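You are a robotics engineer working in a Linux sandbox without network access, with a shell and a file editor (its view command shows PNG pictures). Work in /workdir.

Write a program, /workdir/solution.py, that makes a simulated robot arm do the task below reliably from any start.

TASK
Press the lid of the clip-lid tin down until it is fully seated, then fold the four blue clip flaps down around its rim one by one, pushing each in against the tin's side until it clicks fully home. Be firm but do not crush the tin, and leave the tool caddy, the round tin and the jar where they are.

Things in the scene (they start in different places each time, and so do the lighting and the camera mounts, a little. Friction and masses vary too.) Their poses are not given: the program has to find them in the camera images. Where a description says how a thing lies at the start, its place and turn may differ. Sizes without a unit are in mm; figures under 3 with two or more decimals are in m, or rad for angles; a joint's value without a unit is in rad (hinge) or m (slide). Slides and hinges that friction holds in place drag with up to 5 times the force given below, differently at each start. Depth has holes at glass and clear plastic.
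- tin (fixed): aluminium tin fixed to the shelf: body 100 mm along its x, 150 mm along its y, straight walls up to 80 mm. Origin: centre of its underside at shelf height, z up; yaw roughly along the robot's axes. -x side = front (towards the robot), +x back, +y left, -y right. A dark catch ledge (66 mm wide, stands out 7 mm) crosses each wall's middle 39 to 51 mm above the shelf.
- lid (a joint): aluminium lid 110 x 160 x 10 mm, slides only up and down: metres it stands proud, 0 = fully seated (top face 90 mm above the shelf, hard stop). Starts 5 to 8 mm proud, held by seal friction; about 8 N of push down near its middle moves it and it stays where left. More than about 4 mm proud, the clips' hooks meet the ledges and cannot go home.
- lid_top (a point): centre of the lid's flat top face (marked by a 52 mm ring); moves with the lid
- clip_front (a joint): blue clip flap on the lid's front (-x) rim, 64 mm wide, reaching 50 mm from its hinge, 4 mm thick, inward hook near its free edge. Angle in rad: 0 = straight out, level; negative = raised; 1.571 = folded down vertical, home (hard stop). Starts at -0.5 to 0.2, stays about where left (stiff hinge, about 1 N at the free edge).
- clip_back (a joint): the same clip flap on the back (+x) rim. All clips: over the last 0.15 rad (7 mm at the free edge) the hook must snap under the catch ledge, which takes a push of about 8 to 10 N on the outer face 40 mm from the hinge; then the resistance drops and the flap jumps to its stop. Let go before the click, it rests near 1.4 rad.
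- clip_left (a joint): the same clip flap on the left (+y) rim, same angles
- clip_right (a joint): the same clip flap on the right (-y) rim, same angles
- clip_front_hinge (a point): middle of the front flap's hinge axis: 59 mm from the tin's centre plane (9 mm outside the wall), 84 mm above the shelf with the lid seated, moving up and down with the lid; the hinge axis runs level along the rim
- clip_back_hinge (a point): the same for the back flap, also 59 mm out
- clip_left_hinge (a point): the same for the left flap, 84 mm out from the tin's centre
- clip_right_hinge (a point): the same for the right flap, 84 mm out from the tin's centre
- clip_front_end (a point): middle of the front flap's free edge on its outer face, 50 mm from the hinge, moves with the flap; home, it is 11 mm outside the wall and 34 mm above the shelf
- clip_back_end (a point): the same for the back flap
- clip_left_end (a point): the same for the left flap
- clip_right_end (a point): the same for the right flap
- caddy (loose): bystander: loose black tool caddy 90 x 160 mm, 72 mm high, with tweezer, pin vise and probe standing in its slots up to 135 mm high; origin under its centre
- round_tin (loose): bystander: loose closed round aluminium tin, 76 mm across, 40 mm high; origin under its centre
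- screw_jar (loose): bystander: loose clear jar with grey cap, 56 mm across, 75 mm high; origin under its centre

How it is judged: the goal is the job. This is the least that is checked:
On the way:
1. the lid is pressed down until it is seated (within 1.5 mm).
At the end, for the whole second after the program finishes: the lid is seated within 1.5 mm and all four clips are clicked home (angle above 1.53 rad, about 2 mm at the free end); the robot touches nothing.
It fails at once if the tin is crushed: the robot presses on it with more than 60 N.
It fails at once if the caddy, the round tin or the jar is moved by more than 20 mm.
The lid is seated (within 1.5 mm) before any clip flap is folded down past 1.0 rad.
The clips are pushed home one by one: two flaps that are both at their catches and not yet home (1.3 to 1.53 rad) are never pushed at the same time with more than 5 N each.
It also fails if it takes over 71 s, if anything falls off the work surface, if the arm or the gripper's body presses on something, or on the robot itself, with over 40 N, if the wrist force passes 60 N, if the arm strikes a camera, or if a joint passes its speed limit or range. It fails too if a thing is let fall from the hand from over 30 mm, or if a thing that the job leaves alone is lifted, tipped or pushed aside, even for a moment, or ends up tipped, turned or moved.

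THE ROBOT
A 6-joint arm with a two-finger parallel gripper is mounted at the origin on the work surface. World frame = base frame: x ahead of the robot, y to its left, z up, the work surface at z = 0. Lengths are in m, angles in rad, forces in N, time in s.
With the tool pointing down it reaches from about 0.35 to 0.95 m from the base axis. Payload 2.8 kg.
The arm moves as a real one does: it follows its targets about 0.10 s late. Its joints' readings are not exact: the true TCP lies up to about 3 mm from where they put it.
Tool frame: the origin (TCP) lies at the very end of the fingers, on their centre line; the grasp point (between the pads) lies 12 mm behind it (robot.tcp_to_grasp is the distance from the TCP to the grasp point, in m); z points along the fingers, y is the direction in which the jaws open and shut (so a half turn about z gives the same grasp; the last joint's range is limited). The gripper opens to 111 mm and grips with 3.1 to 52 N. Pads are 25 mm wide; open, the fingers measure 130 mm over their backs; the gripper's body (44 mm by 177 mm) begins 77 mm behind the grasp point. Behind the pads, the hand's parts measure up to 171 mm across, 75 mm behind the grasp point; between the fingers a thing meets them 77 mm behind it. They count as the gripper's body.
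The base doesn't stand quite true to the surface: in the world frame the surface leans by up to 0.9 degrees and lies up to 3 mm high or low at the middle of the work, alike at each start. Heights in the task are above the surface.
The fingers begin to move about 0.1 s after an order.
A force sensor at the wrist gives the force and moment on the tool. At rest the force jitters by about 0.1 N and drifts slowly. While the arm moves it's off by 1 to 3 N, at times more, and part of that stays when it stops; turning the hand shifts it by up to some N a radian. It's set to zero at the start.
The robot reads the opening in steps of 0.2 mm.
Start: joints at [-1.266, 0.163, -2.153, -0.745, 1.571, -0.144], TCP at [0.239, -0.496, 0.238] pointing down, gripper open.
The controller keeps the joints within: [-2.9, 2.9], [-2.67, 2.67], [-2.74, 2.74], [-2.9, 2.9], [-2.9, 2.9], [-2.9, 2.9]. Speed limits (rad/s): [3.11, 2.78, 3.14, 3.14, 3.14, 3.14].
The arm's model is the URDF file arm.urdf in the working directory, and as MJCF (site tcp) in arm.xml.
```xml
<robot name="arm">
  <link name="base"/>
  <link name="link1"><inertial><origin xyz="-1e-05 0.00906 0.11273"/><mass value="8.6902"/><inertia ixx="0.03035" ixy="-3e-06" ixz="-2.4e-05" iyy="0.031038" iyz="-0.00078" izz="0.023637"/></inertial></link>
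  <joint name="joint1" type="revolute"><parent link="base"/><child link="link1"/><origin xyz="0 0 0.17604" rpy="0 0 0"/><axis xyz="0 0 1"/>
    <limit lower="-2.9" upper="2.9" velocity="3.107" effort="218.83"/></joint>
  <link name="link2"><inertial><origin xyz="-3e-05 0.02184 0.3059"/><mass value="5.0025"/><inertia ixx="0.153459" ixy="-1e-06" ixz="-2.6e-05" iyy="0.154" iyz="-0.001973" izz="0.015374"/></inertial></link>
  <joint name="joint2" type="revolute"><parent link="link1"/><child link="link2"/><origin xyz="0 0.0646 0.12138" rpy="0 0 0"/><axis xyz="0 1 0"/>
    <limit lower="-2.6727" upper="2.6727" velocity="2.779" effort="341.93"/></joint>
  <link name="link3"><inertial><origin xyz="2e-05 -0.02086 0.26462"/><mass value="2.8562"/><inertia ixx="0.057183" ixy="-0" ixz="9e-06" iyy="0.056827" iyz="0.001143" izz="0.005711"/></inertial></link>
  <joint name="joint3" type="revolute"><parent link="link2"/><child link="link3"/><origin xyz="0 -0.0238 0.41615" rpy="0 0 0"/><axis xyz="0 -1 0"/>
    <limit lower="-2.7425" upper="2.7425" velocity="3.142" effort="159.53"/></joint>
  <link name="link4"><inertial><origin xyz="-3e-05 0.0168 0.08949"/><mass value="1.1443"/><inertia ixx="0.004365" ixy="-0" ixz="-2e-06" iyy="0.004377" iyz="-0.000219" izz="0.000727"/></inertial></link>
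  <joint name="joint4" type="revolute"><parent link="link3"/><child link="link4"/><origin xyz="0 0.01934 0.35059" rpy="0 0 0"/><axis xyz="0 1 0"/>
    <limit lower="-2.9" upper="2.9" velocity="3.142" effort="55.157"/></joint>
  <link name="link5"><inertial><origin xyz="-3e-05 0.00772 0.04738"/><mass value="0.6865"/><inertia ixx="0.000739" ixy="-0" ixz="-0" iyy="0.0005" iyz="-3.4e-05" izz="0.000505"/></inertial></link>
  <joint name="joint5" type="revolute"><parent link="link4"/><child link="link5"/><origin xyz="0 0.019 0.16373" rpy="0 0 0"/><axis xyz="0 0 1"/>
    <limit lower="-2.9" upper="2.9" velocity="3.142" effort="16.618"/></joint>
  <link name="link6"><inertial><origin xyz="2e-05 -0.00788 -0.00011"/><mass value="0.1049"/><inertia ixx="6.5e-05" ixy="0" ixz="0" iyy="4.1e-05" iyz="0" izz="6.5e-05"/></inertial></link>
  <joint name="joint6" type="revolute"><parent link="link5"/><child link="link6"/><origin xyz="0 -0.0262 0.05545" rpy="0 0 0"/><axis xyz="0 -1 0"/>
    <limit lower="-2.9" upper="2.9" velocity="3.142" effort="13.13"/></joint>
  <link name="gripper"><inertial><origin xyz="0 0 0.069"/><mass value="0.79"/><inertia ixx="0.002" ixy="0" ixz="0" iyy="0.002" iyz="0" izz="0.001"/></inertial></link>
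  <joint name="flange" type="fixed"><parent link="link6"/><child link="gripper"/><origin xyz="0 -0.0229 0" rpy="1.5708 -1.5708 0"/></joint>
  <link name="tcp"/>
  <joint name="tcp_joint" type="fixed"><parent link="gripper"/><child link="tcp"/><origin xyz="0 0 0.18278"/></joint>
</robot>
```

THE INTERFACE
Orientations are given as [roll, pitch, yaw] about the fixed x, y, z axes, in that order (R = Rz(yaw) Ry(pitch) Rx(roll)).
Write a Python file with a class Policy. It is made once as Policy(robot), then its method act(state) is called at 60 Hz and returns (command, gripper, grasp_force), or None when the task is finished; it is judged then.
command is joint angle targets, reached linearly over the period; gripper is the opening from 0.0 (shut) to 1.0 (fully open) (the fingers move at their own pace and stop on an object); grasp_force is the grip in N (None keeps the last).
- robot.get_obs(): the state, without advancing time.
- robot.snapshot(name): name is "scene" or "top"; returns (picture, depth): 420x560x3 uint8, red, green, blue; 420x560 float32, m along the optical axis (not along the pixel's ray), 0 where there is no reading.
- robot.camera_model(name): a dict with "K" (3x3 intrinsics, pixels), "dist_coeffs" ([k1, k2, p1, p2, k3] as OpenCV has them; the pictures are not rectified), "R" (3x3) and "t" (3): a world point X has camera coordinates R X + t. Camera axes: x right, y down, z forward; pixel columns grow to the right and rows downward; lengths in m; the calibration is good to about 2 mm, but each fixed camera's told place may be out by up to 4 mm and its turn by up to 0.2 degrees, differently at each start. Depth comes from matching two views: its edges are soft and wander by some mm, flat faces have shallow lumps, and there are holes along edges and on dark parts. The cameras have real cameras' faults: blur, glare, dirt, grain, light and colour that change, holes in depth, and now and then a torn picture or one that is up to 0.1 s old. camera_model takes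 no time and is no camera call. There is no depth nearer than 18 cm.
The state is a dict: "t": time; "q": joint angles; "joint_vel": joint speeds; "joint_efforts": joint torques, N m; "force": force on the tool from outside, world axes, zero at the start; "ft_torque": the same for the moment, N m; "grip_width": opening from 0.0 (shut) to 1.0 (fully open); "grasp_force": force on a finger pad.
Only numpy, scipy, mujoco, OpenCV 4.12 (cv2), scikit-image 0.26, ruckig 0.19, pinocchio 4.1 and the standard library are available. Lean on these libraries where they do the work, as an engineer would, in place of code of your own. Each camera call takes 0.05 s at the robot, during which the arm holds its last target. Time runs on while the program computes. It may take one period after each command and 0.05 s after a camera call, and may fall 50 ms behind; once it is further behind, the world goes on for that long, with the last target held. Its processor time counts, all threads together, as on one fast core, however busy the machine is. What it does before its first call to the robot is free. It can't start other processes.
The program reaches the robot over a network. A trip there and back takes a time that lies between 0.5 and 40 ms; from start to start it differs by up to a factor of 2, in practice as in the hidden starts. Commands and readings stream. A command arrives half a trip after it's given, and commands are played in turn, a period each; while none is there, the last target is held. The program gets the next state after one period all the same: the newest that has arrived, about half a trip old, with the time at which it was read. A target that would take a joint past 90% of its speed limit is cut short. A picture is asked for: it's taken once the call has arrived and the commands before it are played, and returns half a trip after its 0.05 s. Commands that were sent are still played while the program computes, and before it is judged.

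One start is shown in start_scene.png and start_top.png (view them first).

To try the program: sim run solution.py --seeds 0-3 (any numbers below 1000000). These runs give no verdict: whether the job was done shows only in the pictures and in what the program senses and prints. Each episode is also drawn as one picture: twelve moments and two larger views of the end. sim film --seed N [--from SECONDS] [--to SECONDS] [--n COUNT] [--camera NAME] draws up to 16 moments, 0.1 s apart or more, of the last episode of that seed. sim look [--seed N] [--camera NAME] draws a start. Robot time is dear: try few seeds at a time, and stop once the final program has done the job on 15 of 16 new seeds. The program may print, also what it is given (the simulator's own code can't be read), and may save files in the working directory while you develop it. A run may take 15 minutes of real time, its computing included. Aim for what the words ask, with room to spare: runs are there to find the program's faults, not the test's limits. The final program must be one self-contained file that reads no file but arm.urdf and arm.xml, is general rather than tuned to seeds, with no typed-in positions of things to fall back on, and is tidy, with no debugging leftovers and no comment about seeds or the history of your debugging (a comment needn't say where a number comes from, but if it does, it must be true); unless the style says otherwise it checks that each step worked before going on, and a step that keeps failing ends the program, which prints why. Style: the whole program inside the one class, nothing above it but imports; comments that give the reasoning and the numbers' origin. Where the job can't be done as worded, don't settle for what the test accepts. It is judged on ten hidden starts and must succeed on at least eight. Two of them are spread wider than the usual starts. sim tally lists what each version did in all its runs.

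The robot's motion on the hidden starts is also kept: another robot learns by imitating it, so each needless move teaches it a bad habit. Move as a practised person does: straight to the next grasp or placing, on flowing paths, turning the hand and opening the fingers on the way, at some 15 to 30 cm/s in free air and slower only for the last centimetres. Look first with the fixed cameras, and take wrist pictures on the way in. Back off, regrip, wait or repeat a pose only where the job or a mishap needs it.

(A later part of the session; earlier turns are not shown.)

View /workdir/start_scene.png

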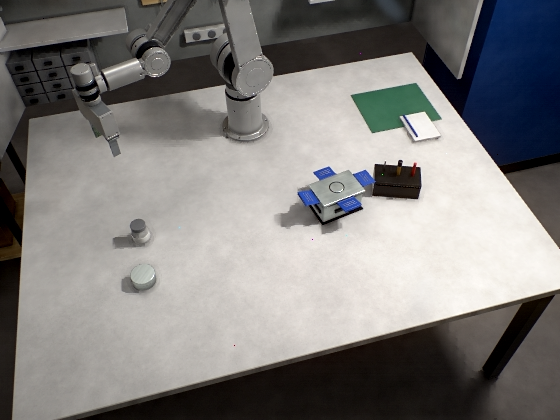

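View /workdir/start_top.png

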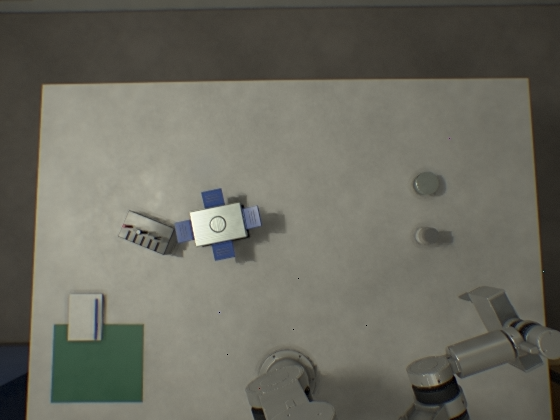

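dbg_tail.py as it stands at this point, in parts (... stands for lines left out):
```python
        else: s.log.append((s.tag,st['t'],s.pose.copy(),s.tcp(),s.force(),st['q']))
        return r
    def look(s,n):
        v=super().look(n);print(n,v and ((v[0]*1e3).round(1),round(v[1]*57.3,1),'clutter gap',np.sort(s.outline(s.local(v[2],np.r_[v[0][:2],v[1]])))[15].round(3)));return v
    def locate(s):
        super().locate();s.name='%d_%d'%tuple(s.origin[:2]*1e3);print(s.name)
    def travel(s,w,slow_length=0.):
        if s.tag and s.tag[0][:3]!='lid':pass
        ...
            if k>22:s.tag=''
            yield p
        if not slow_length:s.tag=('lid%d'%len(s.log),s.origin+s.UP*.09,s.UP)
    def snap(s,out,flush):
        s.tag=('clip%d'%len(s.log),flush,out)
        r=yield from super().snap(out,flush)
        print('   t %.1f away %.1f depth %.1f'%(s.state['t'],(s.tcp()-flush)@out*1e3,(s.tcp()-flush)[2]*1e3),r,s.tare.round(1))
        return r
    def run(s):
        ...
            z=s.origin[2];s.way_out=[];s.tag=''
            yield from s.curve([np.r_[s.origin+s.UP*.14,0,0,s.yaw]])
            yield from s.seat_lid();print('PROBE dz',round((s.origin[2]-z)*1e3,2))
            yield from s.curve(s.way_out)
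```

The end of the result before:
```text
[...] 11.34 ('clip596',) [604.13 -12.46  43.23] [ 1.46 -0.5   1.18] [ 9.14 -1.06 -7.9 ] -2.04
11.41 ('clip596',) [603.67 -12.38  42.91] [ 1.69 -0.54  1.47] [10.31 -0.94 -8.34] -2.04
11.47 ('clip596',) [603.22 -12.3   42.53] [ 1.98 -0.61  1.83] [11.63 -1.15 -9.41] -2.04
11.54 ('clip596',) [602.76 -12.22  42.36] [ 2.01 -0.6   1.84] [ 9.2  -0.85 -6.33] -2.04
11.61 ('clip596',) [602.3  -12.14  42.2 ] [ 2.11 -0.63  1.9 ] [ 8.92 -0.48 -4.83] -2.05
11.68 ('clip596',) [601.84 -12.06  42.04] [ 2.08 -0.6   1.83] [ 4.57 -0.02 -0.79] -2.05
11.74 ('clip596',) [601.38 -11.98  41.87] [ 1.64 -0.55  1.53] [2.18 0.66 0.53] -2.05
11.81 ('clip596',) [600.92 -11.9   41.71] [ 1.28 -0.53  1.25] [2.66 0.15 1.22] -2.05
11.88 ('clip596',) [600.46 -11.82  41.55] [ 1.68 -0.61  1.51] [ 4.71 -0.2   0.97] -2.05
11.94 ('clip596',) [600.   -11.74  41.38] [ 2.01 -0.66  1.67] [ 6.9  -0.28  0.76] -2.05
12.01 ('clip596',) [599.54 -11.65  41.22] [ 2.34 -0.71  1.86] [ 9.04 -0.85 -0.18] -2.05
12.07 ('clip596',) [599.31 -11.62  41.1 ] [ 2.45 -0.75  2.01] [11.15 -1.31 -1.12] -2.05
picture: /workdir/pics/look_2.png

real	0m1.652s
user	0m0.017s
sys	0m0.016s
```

```bash
cd /workdir; mkdir -p looks; for s in $(seq 100 159); do f=$(sim look --seed $s --camera top | awk '{print $2}'); cp $f looks/$s.png || break; done; python3 - <<'E'
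import cv2,numpy as np,glob,pickle
m=pickle.load(open('data/s0.pkl','rb'))['top_m'];out=[];T=[]
def w(uv,z):
    r=np.c_[cv2.undistortPoints(np.array(uv,float)[:,None],m['K'],m['dist_coeffs'])[:,0],np.ones(len(uv))]@m['R'];e=-m['t']@m['R']+[0,0,.02]
    return (e+r*((z-e[2])/r[:,2])[:,None])[:,:2]
for f in sorted(glob.glob('looks/*')):
    im=cv2.imread(f);im=cv2.resize(im,(560,420));g=im.astype(float);b=(g[...,0]>1.2*g[...,1:].max(2)+5);b[:100]=0;b[290:]=0
    t=im[120:300,90:470].copy();cv2.putText(t,f[6:9],(0,20),0,.7,(0,0,255),2);T.append(cv2.resize(t,None,fx=.8,fy=.8))
    n,l,st,c=cv2.connectedComponentsWithStats(b.astype('u1'));c=c[1:][st[1:,4]>80]
    if len(c)!=4:print(f,len(c));continue
    p=w(c,.09);o=p.mean(0);d=p-o;k=d[np.argmax(np.linalg.norm(d,axis=1))];k=k*np.sign(k[1])
    out.append([int(f[6:9]),*o*1e3,np.degrees(np.arctan2(-k[0],k[1])),np.linalg.norm(o)*1e3])
o=np.array(out).round().astype(int)
for k in(1,2,3,4):print(np.sort(o[:,k]),o[np.argsort(o[:,k])][[0,1,2,-3,-2,-1],0])
cv2.imwrite('c.png',np.vstack([np.hstack(T[i:i+6]) for i in range(0,len(T)-5,6)]))
E
```

View /workdir/c.png

```text
looks/105.png 2
looks/110.png 2
looks/123.png 2
looks/127.png 3
looks/140.png 0
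looks/148.png 3
looks/150.png 2
looks/151.png 1
looks/152.png 2
looks/158.png 2
[498 502 511 512 515 518 518 521 522 528 529 534 535 540 540 541 541 542
 552 553 554 555 558 564 565 573 574 575 576 578 579 581 585 585 589 589
 592 601 601 601 602 603 604 612 613 619 620 625 627 628] [129 141 132 101 136 128]
[-222 -203 -200 -194 -170 -157 -153 -111 -102 -101  -95  -88  -70  -70
  -57  -57  -56  -42  -40  -32  -19  -15   -5    4    4   10   10   14
   16   22   35   50   62   68   70   71   76   80   91   93   98  101
  114  116  140  160  177  185  192  198] [114 129 120 109 126 141]
[-42 -28 -28 -27 -22 -20 -19 -19 -17 -15 -11 -11 -10  -8  -8  -3  -2  -1
   0   0   1   1   2   2   4   5   7   8   8   9   9  11  12  15  16  17
  18  18  21  22  22  24  28  28  30  33  35  38  49  51] [100 122 131 135 126 142]
[513 520 521 529 531 537 540 541 544 544 545 546 548 548 549 553 555 559
 563 564 564 565 570 572 573 580 581 583 583 587 587 588 592 595 596 596
 601 602 604 608 609 614 616 622 624 626 628 632 634 641] [132 133 121 128 136 114]
```

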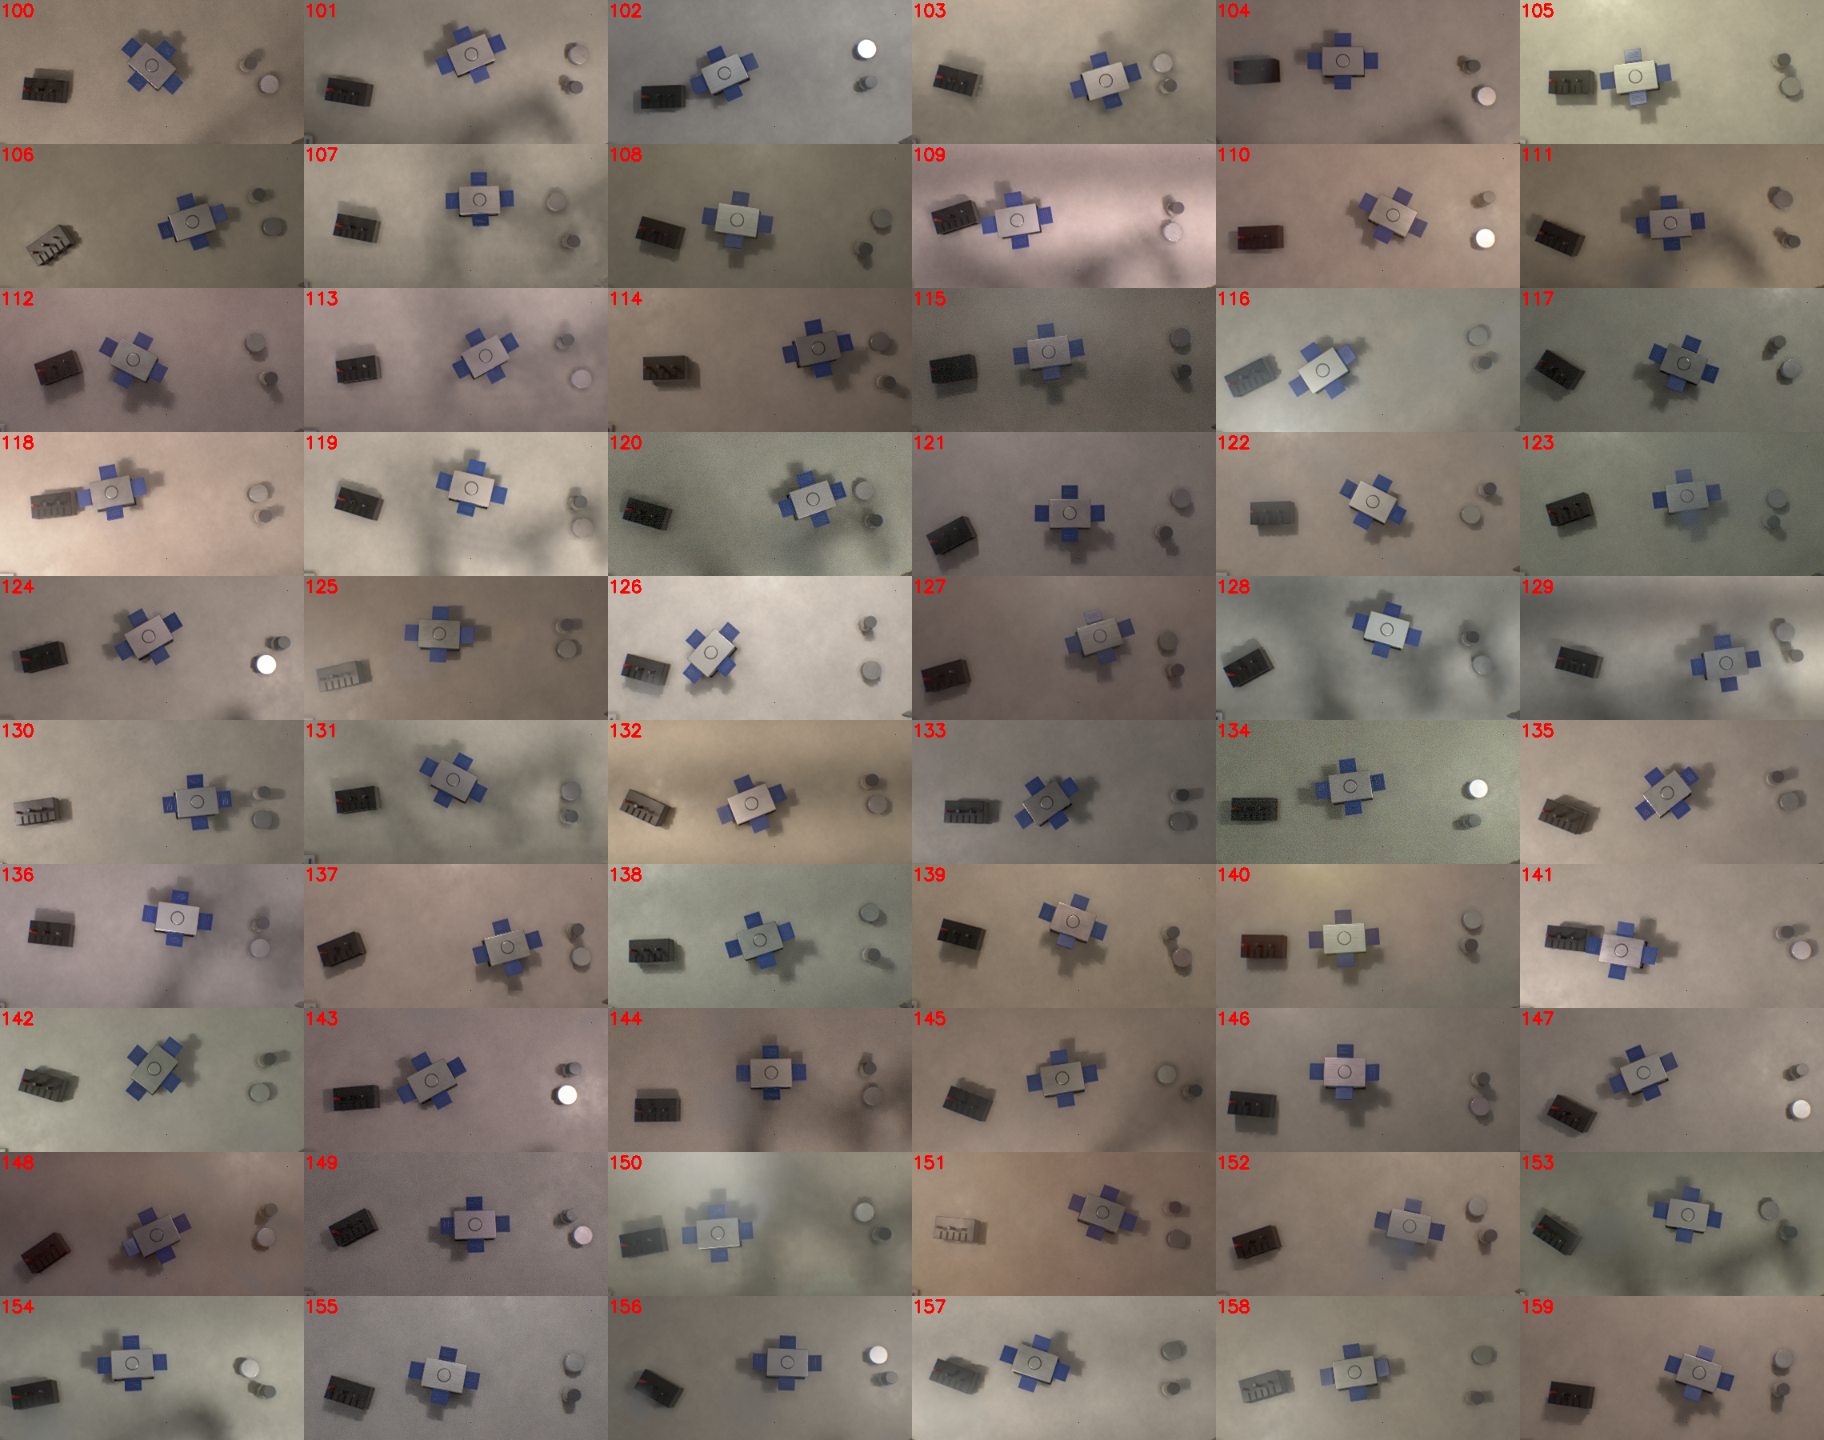

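```bash
cd /workdir; cat > ed.py <<'E'
s=open('solution.py').read()
def rep(a,b):
    global s
    assert s.count(a)==1,a
    s=s.replace(a,b)
rep("from scipy.spatial","from scipy.signal import find_peaks\nfrom scipy.spatial")
rep("    FLAP_FACE = 0.002       # outer face of a flap from its hinge axis\n","")
rep('''    # Quarter turns from the tin's +x. Opposite clips go in pairs, so the hand turns only once.
    SIDES = {"front": 2, "back": 0, "right": 3, "left": 1}
''','''    SIDES = {"back": 0, "left": 1, "front": 2, "right": 3}      # quarter turns from the tin's +x
''')
rep('''meets the flap
''','''meets the flap
    HOME = 0.0013           # the tip's edge from the hinge with a flap at its stop, as measured
    ELBOW = 2.715           # joint 3, a little inside its 2.74 limit
''')
rep('''        self.job = self.run()
''','''        # Each step leaves its way out here, and the next one blends it into its own way in.
        self.way_out = []
        self.job = self.run()
''')
a=s.index("        # Each step leaves its way out here",s.index("def run"));b=s.index("    # ---------------------------------------------------------------- seeing")
s=s[:a]+'''        try:
            self.locate()
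            yield from self.seat_lid()
            # Opposite clips follow each other, so the hand has to turn only once.
            yield from self.close_pair(["front", "back"])
            yield from self.close_pair(["right", "left"])
            print("Done: the lid is seated and all four clips are home.")
        except self.Failure as failure:
            print(f"Stopped: {failure}.")
        if self.way_out:
            yield from self.curve(self.way_out)

    def seat_lid(self):
        """Press the middle of the lid until it has slid down and met its stop."""
        first = self.lid_drag is None
        yaw = self.yaw if first else self.pose[5]
        top = self.origin + self.UP * self.LID_TOP
        # The first way in passes above the caddy's tools (135 mm) and ends 14 mm up:
        # 8 mm for the lid standing proud and 6 mm for the cameras' error.
        heights = (0.11, 0.014) if first else (0.045, 0.008)
        yield from self.travel([np.r_[top + self.UP * up, 0.0, 0.0, yaw] for up in heights])
        self.way_out = [np.r_[top + self.UP * 0.045, 0.0, 0.0, yaw]]

        touch, drags = None, []
        for _ in range(round(15 / self.DT)):
            force, z = self.force(), self.tcp()[2]
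            load = np.linalg.norm(force)
            if force[2] < 4.0:      # half of the force that moves the lid
                touch, drags = None, []
            elif touch is None:
                touch = z
            if touch is not None:
                # The lid slides at least 5 mm, so its first 3.5 mm show the seal's drag.
                if first and touch - z < 0.0035:
                    drags.append(force[2])
                    self.lid_drag = np.median(drags[-15:])
                elif force[2] > self.lid_drag + 6.0 and (first or z < top[2] + 0.001):
                    self.origin[2] = z - self.LID_TOP
                    print(f"Lid seated after {1000 * (touch - z):.1f} mm (drag {self.lid_drag:.0f} N).")
                    return
            if load > 52.0 or z < top[2] - 0.012:
                break
            # Against the stop the force grows by some 20 N/mm while the arm lags, so the speed
            # falls with the load. The wrist flexes sideways too: give way to that force.
            speed = np.interp(load, [12, 45], [0.005, 0.001])
            if first and touch is None:
                speed = self.TOUCH_SPEED
            yield self.step(np.r_[0.00015 * force[:2], -speed])
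        raise self.Failure(f"the lid did not slide to its stop (pressed with {force[2]:.0f} N)")

    def close_pair(self, sides):
        """Close two opposite clips, one after the other, and check the width across them."""
        # The first clip shows by touch where the second is, so the one with less room goes second.
        sides = sorted(sides, key=lambda side: self.crowded(side, 0.08, 0.05))
        to_do, clicked, stops = sides, {}, {}
        for _ in range(3):
            for side in to_do:
                if self.state["t"] > 60.0:      # too late for a stroke and a press within 71 s
                    raise self.Failure(f"no time is left for the {side} clip")
                clicked[side], stops[side], lift = yield from self.stroke(side, any(clicked.values()))
                print(f"The {side} clip {'clicked' if clicked[side] else 'did not click'}.")
                # A lid that has come up blocks the hooks, and a pull above its drag can raise it.
                if not clicked[side] or lift > self.lid_drag:
                    yield from self.seat_lid()
            # A flap held up at its catch adds 3 mm or more. The error in the tin's place cancels.
            excess = sum((stops[side] - hinge) @ out - self.HOME
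                         for side, (hinge, out) in zip(sides, map(self.hinge, sides)))
            print(f"Width across the {sides[0]} and {sides[1]} clips: {1000 * excess:+.1f} mm from home.")
            if abs(excess) < 0.0015:
                return
            to_do = [side for side in sides if not clicked[side]] or sides
        raise self.Failure(f"after three tries these clips are not home: {', '.join(to_do)}")

    def stroke(self, side, located):
        """Fold a flap down and push it home. Returns (clicked, stop point, greatest upward pull)."""
        # The push ends some 11 mm lower than it starts, with the gripper's body 130 mm above the
        # shelf. Where something stands under the body, push higher up to clear the caddy's tools.
        depth = 0.021 if self.crowded(side, 0.04, self.BODY_HALF) else 0.027
        # Coming down this near the hinge keeps the 25 mm wide fingers within the flap's own sweep.
        away = 0.019 if located else 0.022
        yield from self.travel([self.beside(side, away, self.HOP, least_lean=-0.25),
                                self.beside(side, away, 0.009 - depth, least_lean=-0.15),
                                self.beside(side, 0.014, -depth, least_lean=0.03)],
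                               slow_length=depth + 0.025)
        hinge, out = self.hinge(side)
        clicked, lift = yield from self.snap(hinge, out)

        stop = self.tcp() + self.to_edge(out, self.pose[3:5])
        away = (stop - hinge) @ out
        up = (self.pose[:3] + self.to_edge(out, self.pose[3:5]) - hinge)[2]
        # Let go before rising, or friction would take the lid up with the fingers.
        self.way_out = [self.beside(side, away + 0.004, up - 0.001, least_lean=0.03),
                        self.beside(side, away + 0.012, up, least_lean=-0.05),
                        self.beside(side, away + 0.012, self.HOP, least_lean=-0.25)]
        if clicked:     # the stop tells where this wall is better than the cameras do
            self.origin += out * (away - self.HOME)
        return clicked, stop, lift

    def snap(self, hinge, out):
        """Push inwards through the catch to the stop. Returns (clicked, greatest upward pull)."""
        # The tip has to keep sliding down the flap, so that friction holds the lid down. Hence
        # the path slopes, and sinks further at any upward pull. A force away from the base also
        # flexes the tip upwards, by 0.16 mm/N as measured, which is made up for.
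        flex = 0.00016 * max(0.0, out[:2] @ hinge[:2] / np.linalg.norm(hinge[:2]))
        to_edge = self.to_edge(out, self.pose[3:5])
        pushes, places, lift = [], [], 0.0
        for _ in range(round(4 / self.DT)):
            force, edge = self.force(), self.tcp() + to_edge - hinge
            push, pull = force @ out, max(0.0, -force[2])
            rise = max(0.0, push - max(pushes, default=push))
            lift = max(lift, pull)
            pushes.append(push)
            places.append(edge @ out)
            if self.has_clicked(np.array(pushes), np.array(places)):
                return True, lift
            if np.linalg.norm(force) > 40.0 or edge @ out < -0.012:
                break
            speed = np.interp(push, [6, 14], [self.TOUCH_SPEED, 0.007])
            sink = 0.7 * speed + 0.0008 * pull + flex * rise / self.DT
            if edge[2] < 0.006 - self.FLAP_LENGTH:      # stay on the flap
                sink = 0.0
            yield self.step(-speed * out - sink * self.UP)
        return False, lift

    @staticmethod
    def has_clicked(pushes, places):
        """The catch is a hump in the force about 3 mm before the stop, where it rises for good."""
        return any(0.001 < places[top] - places[-1] < 0.0055
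                   and pushes[-1] > max(pushes[top] + 2.0, pushes[top:].min() + 11.0)
                   for top in find_peaks(pushes, prominence=2.5)[0])

    def hinge(self, side):
        """The middle of a flap's hinge, and the level direction out from that wall."""
        quarter = self.SIDES[side]
        heading = self.yaw + quarter * np.pi / 2
        out = np.array([np.cos(heading), np.sin(heading), 0.0])
        return self.origin + out * self.HINGE_OUT[quarter % 2] + self.UP * self.HINGE_Z, out

    def crowded(self, side, reach, half_width):
        """Whether another thing stands in this rectangle outside a hinge."""
        hinge, out = self.hinge(side)
        away, along = self.local(self.clutter, np.r_[hinge[:2], np.arctan2(out[1], out[0])]).T
        return np.sum((away > 0) & (away < reach) & (np.abs(along) < half_width)) > 15

    def beside(self, side, away, up, least_lean):
        """The pose with the tip's inner edge this far out from a hinge and above it.

        Near the base the hand leans less, to spare the elbow; least_lean is how far
        that may go before the fingers' flank would meet the flap or the lid.
        """
        hinge, out = self.hinge(side)
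        # The fingers' straight side edge does the pushing, with the gripper's long body along the
        # wall. Of the two quarter turns, take the one that keeps the last joint nearer its middle.
        bearing = np.arctan2(self.seen[1], self.seen[0])
        yaw = self.yaw + self.SIDES[side] % 2 * np.copysign(np.pi / 2, bearing - self.yaw)
        q = self.q
        for angle in np.linspace(self.LEAN, least_lean, 8):
            lean = angle * np.cross(self.UP, out)[:2]
            pose = np.r_[hinge + out * away + self.UP * up - self.to_edge(out, lean), lean, yaw]
            q = self.inverse(pose, q)
            if abs(q[2]) < self.ELBOW:
                return pose
        raise self.Failure(f"the {side} clip is too near the base to reach")

    def to_edge(self, out, lean):
        """From the TCP to the edge of the fingertips that faces the wall."""
        return Rotation.from_rotvec([*lean, 0.0]).apply(-out * self.FINGER_HALF)

'''+s[b:]
rep('''        # The fingers' straight side edge does the pushing, with the gripper's long body along the
        # wall. Of the two quarter turns, take the one that keeps the last joint nearer its middle.
        bearing = np.arctan2(self.seen[1], self.seen[0])
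        yaw = self.yaw + self.SIDES[side] % 2 * np.copysign(np.pi / 2, bearing - self.yaw)
''','''        # The fingers' straight side edge pushes, with the gripper's long body along the wall.
        yaw = self.yaw + self.SIDES[side] % 2 * self.quarter_turn
''')
rep('''turn / 3, clutter
''','''turn / 3, clutter
        # For the side clips the hand turns the way that keeps the last joint nearer its middle.
        self.quarter_turn = np.copysign(np.pi / 2, np.arctan2(origin[1], origin[0]) - yaw)
''')
rep("self.yaw = self.clutter = self.lid_drag","self.yaw = self.quarter_turn = self.clutter = self.lid_drag")
rep('''        blue = colour[:, 2] > 1.2 * colour[:, :2].max(axis=1) + 5
''','''        # The grey surface serves as the white balance.
        colour = (colour + 5.0) / (np.median(colour[near], axis=0) + 5.0)
        blue = colour[:, 2] > 1.25 * colour[:, :2].max(axis=1)
''')
rep('''        squared = np.minimum(limit ** 2,''','''        if end_speed:   # ease into a contact, so that the arm does not swing past and come back
            limit = np.minimum(limit, end_speed + 6.0 * (s[-1] - s))
        squared = np.minimum(limit ** 2,''')
rep("takes about 12 N at 22 mm from its hinge","takes about 13 N at 19 mm from its hinge")
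rep("by Newton steps from the nearby angles q","by bounded Newton steps from the angles q")
rep('''        for _ in range(3):
            place, turn''','''        for _ in range(20):
            place, turn''')
rep('''            q = q + np.linalg.solve(jacobian, error)
''','''            change = np.linalg.solve(jacobian, error)
            size = np.abs(change).max()
            q = q + change / max(1.0, size / 0.3)
            if size < 1e-3:
                break
''')
open('solution.py','w').write(s)
s=open('dbg_tail.py').read()
rep('''    def snap(s,out,flush):
''','''    def snap(s,hinge,out):
        flush=hinge-s.to_edge(out,s.pose[3:5])
''')
rep("super().snap(out,flush)","super().snap(hinge,out)")
rep(",r,s.tare.round(1))",",'lift %.1f lean %.2f'%(r[1],np.linalg.norm(s.pose[3:5])))")
rep("v=super().look(n);print(n,v and ((v[0]*1e3).round(1),round(v[1]*57.3,1),'clutter gap',np.sort(s.outline(s.local(v[2],np.r_[v[0][:2],v[1]])))[15].round(3)));return v",
"v=super().look(n);print(n,v and '%.1f %.1f %.1f yaw %.1f gap %.3f'%(*(v[0]*1e3),v[1]*57.3,np.sort(s.outline(s.local(v[2],np.r_[v[0][:2],v[1]])))[15]));return v")
rep("print(s.name)","print(s.name,[(k,bool(s.crowded(k,.04,.089))) for k in s.SIDES if s.crowded(k,.08,.05) or s.crowded(k,.04,.089)]);s.pics=[s.robot.snapshot(n) for n in('top','scene')]")
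rep('''            yield from s.curve(s.way_out)
''','''            yield from s.curve(s.way_out+[np.r_[s.origin+s.UP*.25,0,0,s.yaw],np.r_[.25,-.5,.25,0,0,-1]])
            for i in range(15):yield s.pose
            import pickle
            pickle.dump((s.pics,[s.robot.snapshot(n) for n in('top','scene')],[s.robot.camera_model(n) for n in('top','scene')],s.origin),open('/workdir/data/end%s.pkl'%s.name,'wb'))
''')
open('dbg_tail.py','w').write(s)
E
python3 ed.py; cat > ends.py <<'E'
import pickle,sys,cv2,numpy as np
rows=[]
for f in sys.argv[1:]:
    a,b,ms,o=pickle.load(open(f,'rb'));row=[]
    for i,m in enumerate(ms):
        p=cv2.projectPoints(o[None]+[0,0,.05],cv2.Rodrigues(m['R'])[0],m['t'],m['K'],m['dist_coeffs'])[0].ravel().astype(int)
        for x in(a,b):row.append(cv2.resize(x[i][0][p[1]-45:p[1]+45,p[0]-80:p[0]+80,::-1],None,fx=3,fy=3,interpolation=cv2.INTER_CUBIC))
    r=np.hstack(row);cv2.putText(r,f[8:],(0,20),0,.6,(0,0,255),2);rows.append(r)
cv2.imwrite('b.png',np.vstack(rows))
E
cat solution.py dbg_tail.py > dbg.py; rm data/log*; sim run dbg.py --seeds 1,118,132,141,142 | grep -v 'clip clicked'; python3 pl.py data/log*; python3 ends.py data/end*
```

View /workdir/a.png

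View /workdir/b.png

```text
seed 1: ran (30.44 s, 0.31 s of it while the program computed)
  peaks (forces smoothed over 0.04 s; joint_speed as a share of its limit): {'wrist_N': 26.09, 'joint_speed': 0.58}
  printed:
    top 577.4 61.2 0.1 yaw 2.0 gap 0.142
    scene 580.5 57.5 -5.4 yaw 1.5 gap 0.023
    578_59 []
    Lid seated after 6.0 mm (drag 8 N).
       t 9.0 away -1.5 depth -37.1 lift 0.7 lean 0.10
       t 13.3 away 1.1 depth -36.6 lift 0.0 lean 0.10
    Width across the front and back clips: -0.2 mm from home.
       t 17.0 away 4.9 depth -33.9 lift 1.1 lean 0.10
       t 20.8 away 1.3 depth -36.9 lift 0.0 lean 0.10
    Width across the right and left clips: +0.0 mm from home.
    Done: the lid is seated and all four clips are home.
    finish 21.7167
    Lid seated after 0.1 mm (drag 8 N).
    PROBE dz -0.0
    min Fz -3.4 max|q| [1.27 0.78 2.52 1.74 1.67 1.87]
seed 118: ran (30.97 s, 0.35 s of it while the program computed)
  peaks (forces smoothed over 0.04 s; joint_speed as a share of its limit): {'wrist_N': 32.4, 'joint_speed': 0.58}
  printed:
    top 581.8 189.0 -2.0 yaw 9.2 gap 0.030
    scene 570.5 186.5 -13.5 yaw 9.2 gap 0.025
    578_188 []
    Lid seated after 6.6 mm (drag 8 N).
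       t 9.4 away -3.6 depth -36.8 lift 0.0 lean 0.10
       t 13.1 away 1.0 depth -36.8 lift 0.0 lean 0.10
    Width across the front and back clips: -0.3 mm from home.
       t 17.1 away 0.9 depth -36.7 lift 1.5 lean 0.10
       t 20.9 away 1.2 depth -37.2 lift 0.1 lean 0.10
    Width across the right and left clips: -0.1 mm from home.
    Done: the lid is seated and all four clips are home.
    finish 21.8083
    Lid seated after 0.0 mm (drag 8 N).
    PROBE dz 0.06
    min Fz -3.4 max|q| [1.27 0.81 2.49 1.66 1.67 1.78]
seed 132: ran (30.82 s, 0.37 s of it while the program computed)
  peaks (forces smoothed over 0.04 s; joint_speed as a share of its limit): {'wrist_N': 27.76, 'joint_speed': 0.62}
  printed:
    top 525.6 51.6 0.4 yaw 20.4 gap 0.187
    scene 524.3 52.4 -3.5 yaw 20.5 gap 0.022
    525_51 []
    Lid seated after 7.6 mm (drag 8 N).
       t 9.1 away 0.7 depth -33.7 lift 1.2 lean 0.10
       t 13.0 away 1.0 depth -37.8 lift 0.0 lean 0.10
    Width across the front and back clips: -0.3 mm from home.
       t 17.2 away -1.5 depth -38.6 lift 0.6 lean 0.10
       t 21.2 away 1.3 depth -38.6 lift 0.0 lean 0.10
    Width across the right and left clips: +0.0 mm from home.
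    Done: the lid is seated and all four clips are home.
    finish 22.1417
    Lid seated after 0.1 mm (drag 8 N).
    PROBE dz -0.04
    min Fz -2.7 max|q| [1.27 0.77 2.66 1.91 1.65 1.43]
seed 141: ran (31.27 s, 0.34 s of it while the program computed)
  peaks (forces smoothed over 0.04 s; joint_speed as a share of its limit): {'wrist_N': 36.74, 'joint_speed': 0.57}
  printed:
    top 500.1 224.1 -6.0 yaw -9.8 gap 0.016
    scene 495.9 225.2 -10.8 yaw -8.0 gap 0.016
    498_224 [('left', False)]
    Lid seated after 6.7 mm (drag 7 N).
       t 9.1 away -0.9 depth -38.0 lift 0.0 lean 0.10
       t 13.3 away 1.1 depth -38.5 lift 0.0 lean 0.10
    Width across the front and back clips: -0.2 mm from home.
       t 17.5 away -1.1 depth -38.5 lift 0.0 lean 0.10
       t 21.3 away 1.1 depth -36.8 lift 0.0 lean 0.10
    Width across the right and left clips: -0.2 mm from home.
    Done: the lid is seated and all four clips are home.
    finish 22.15
    Lid seated after 0.0 mm (drag 7 N).
    PROBE dz 0.05
    min Fz -2.5 max|q| [1.27 0.75 2.6  1.78 1.67 1.4 ]
seed 142: ran (29.85 s, 0.33 s of it while the program computed)
  peaks (forces smoothed over 0.04 s; joint_speed as a share of its limit): {'wrist_N': 32.19, 'joint_speed': 0.58}
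  printed:
    top 580.3 10.8 -2.4 yaw 50.5 gap 0.186
    scene 573.1 3.8 -4.9 yaw 51.7 gap 0.021
    577_8 []
    Lid seated after 7.4 mm (drag 8 N).
       t 9.1 away 0.4 depth -36.2 lift 0.0 lean 0.10
       t 12.8 away 1.1 depth -36.7 lift 0.0 lean 0.10
    Width across the front and back clips: -0.2 mm from home.
       t 16.7 away 4.0 depth -34.8 lift 0.0 lean 0.10
       t 20.3 away 1.2 depth -35.8 lift 0.0 lean 0.10
    Width across the right and left clips: -0.1 mm from home.
    Done: the lid is seated and all four clips are home.
    finish 21.125
    Lid seated after 0.0 mm (drag 8 N).
    PROBE dz -0.02
    min Fz -2.9 max|q| [1.27 0.77 2.47 1.68 1.67 1.2 ]
seed 1 drawn, picture: /workdir/pics/film_21_1.png
seed 118 drawn, picture: /workdir/pics/film_21_118.png
seed 132 drawn, picture: /workdir/pics/film_21_132.png
seed 141 drawn, picture: /workdir/pics/film_21_141.png
seed 142 drawn, picture: /workdir/pics/film_21_142.png
5 run
```

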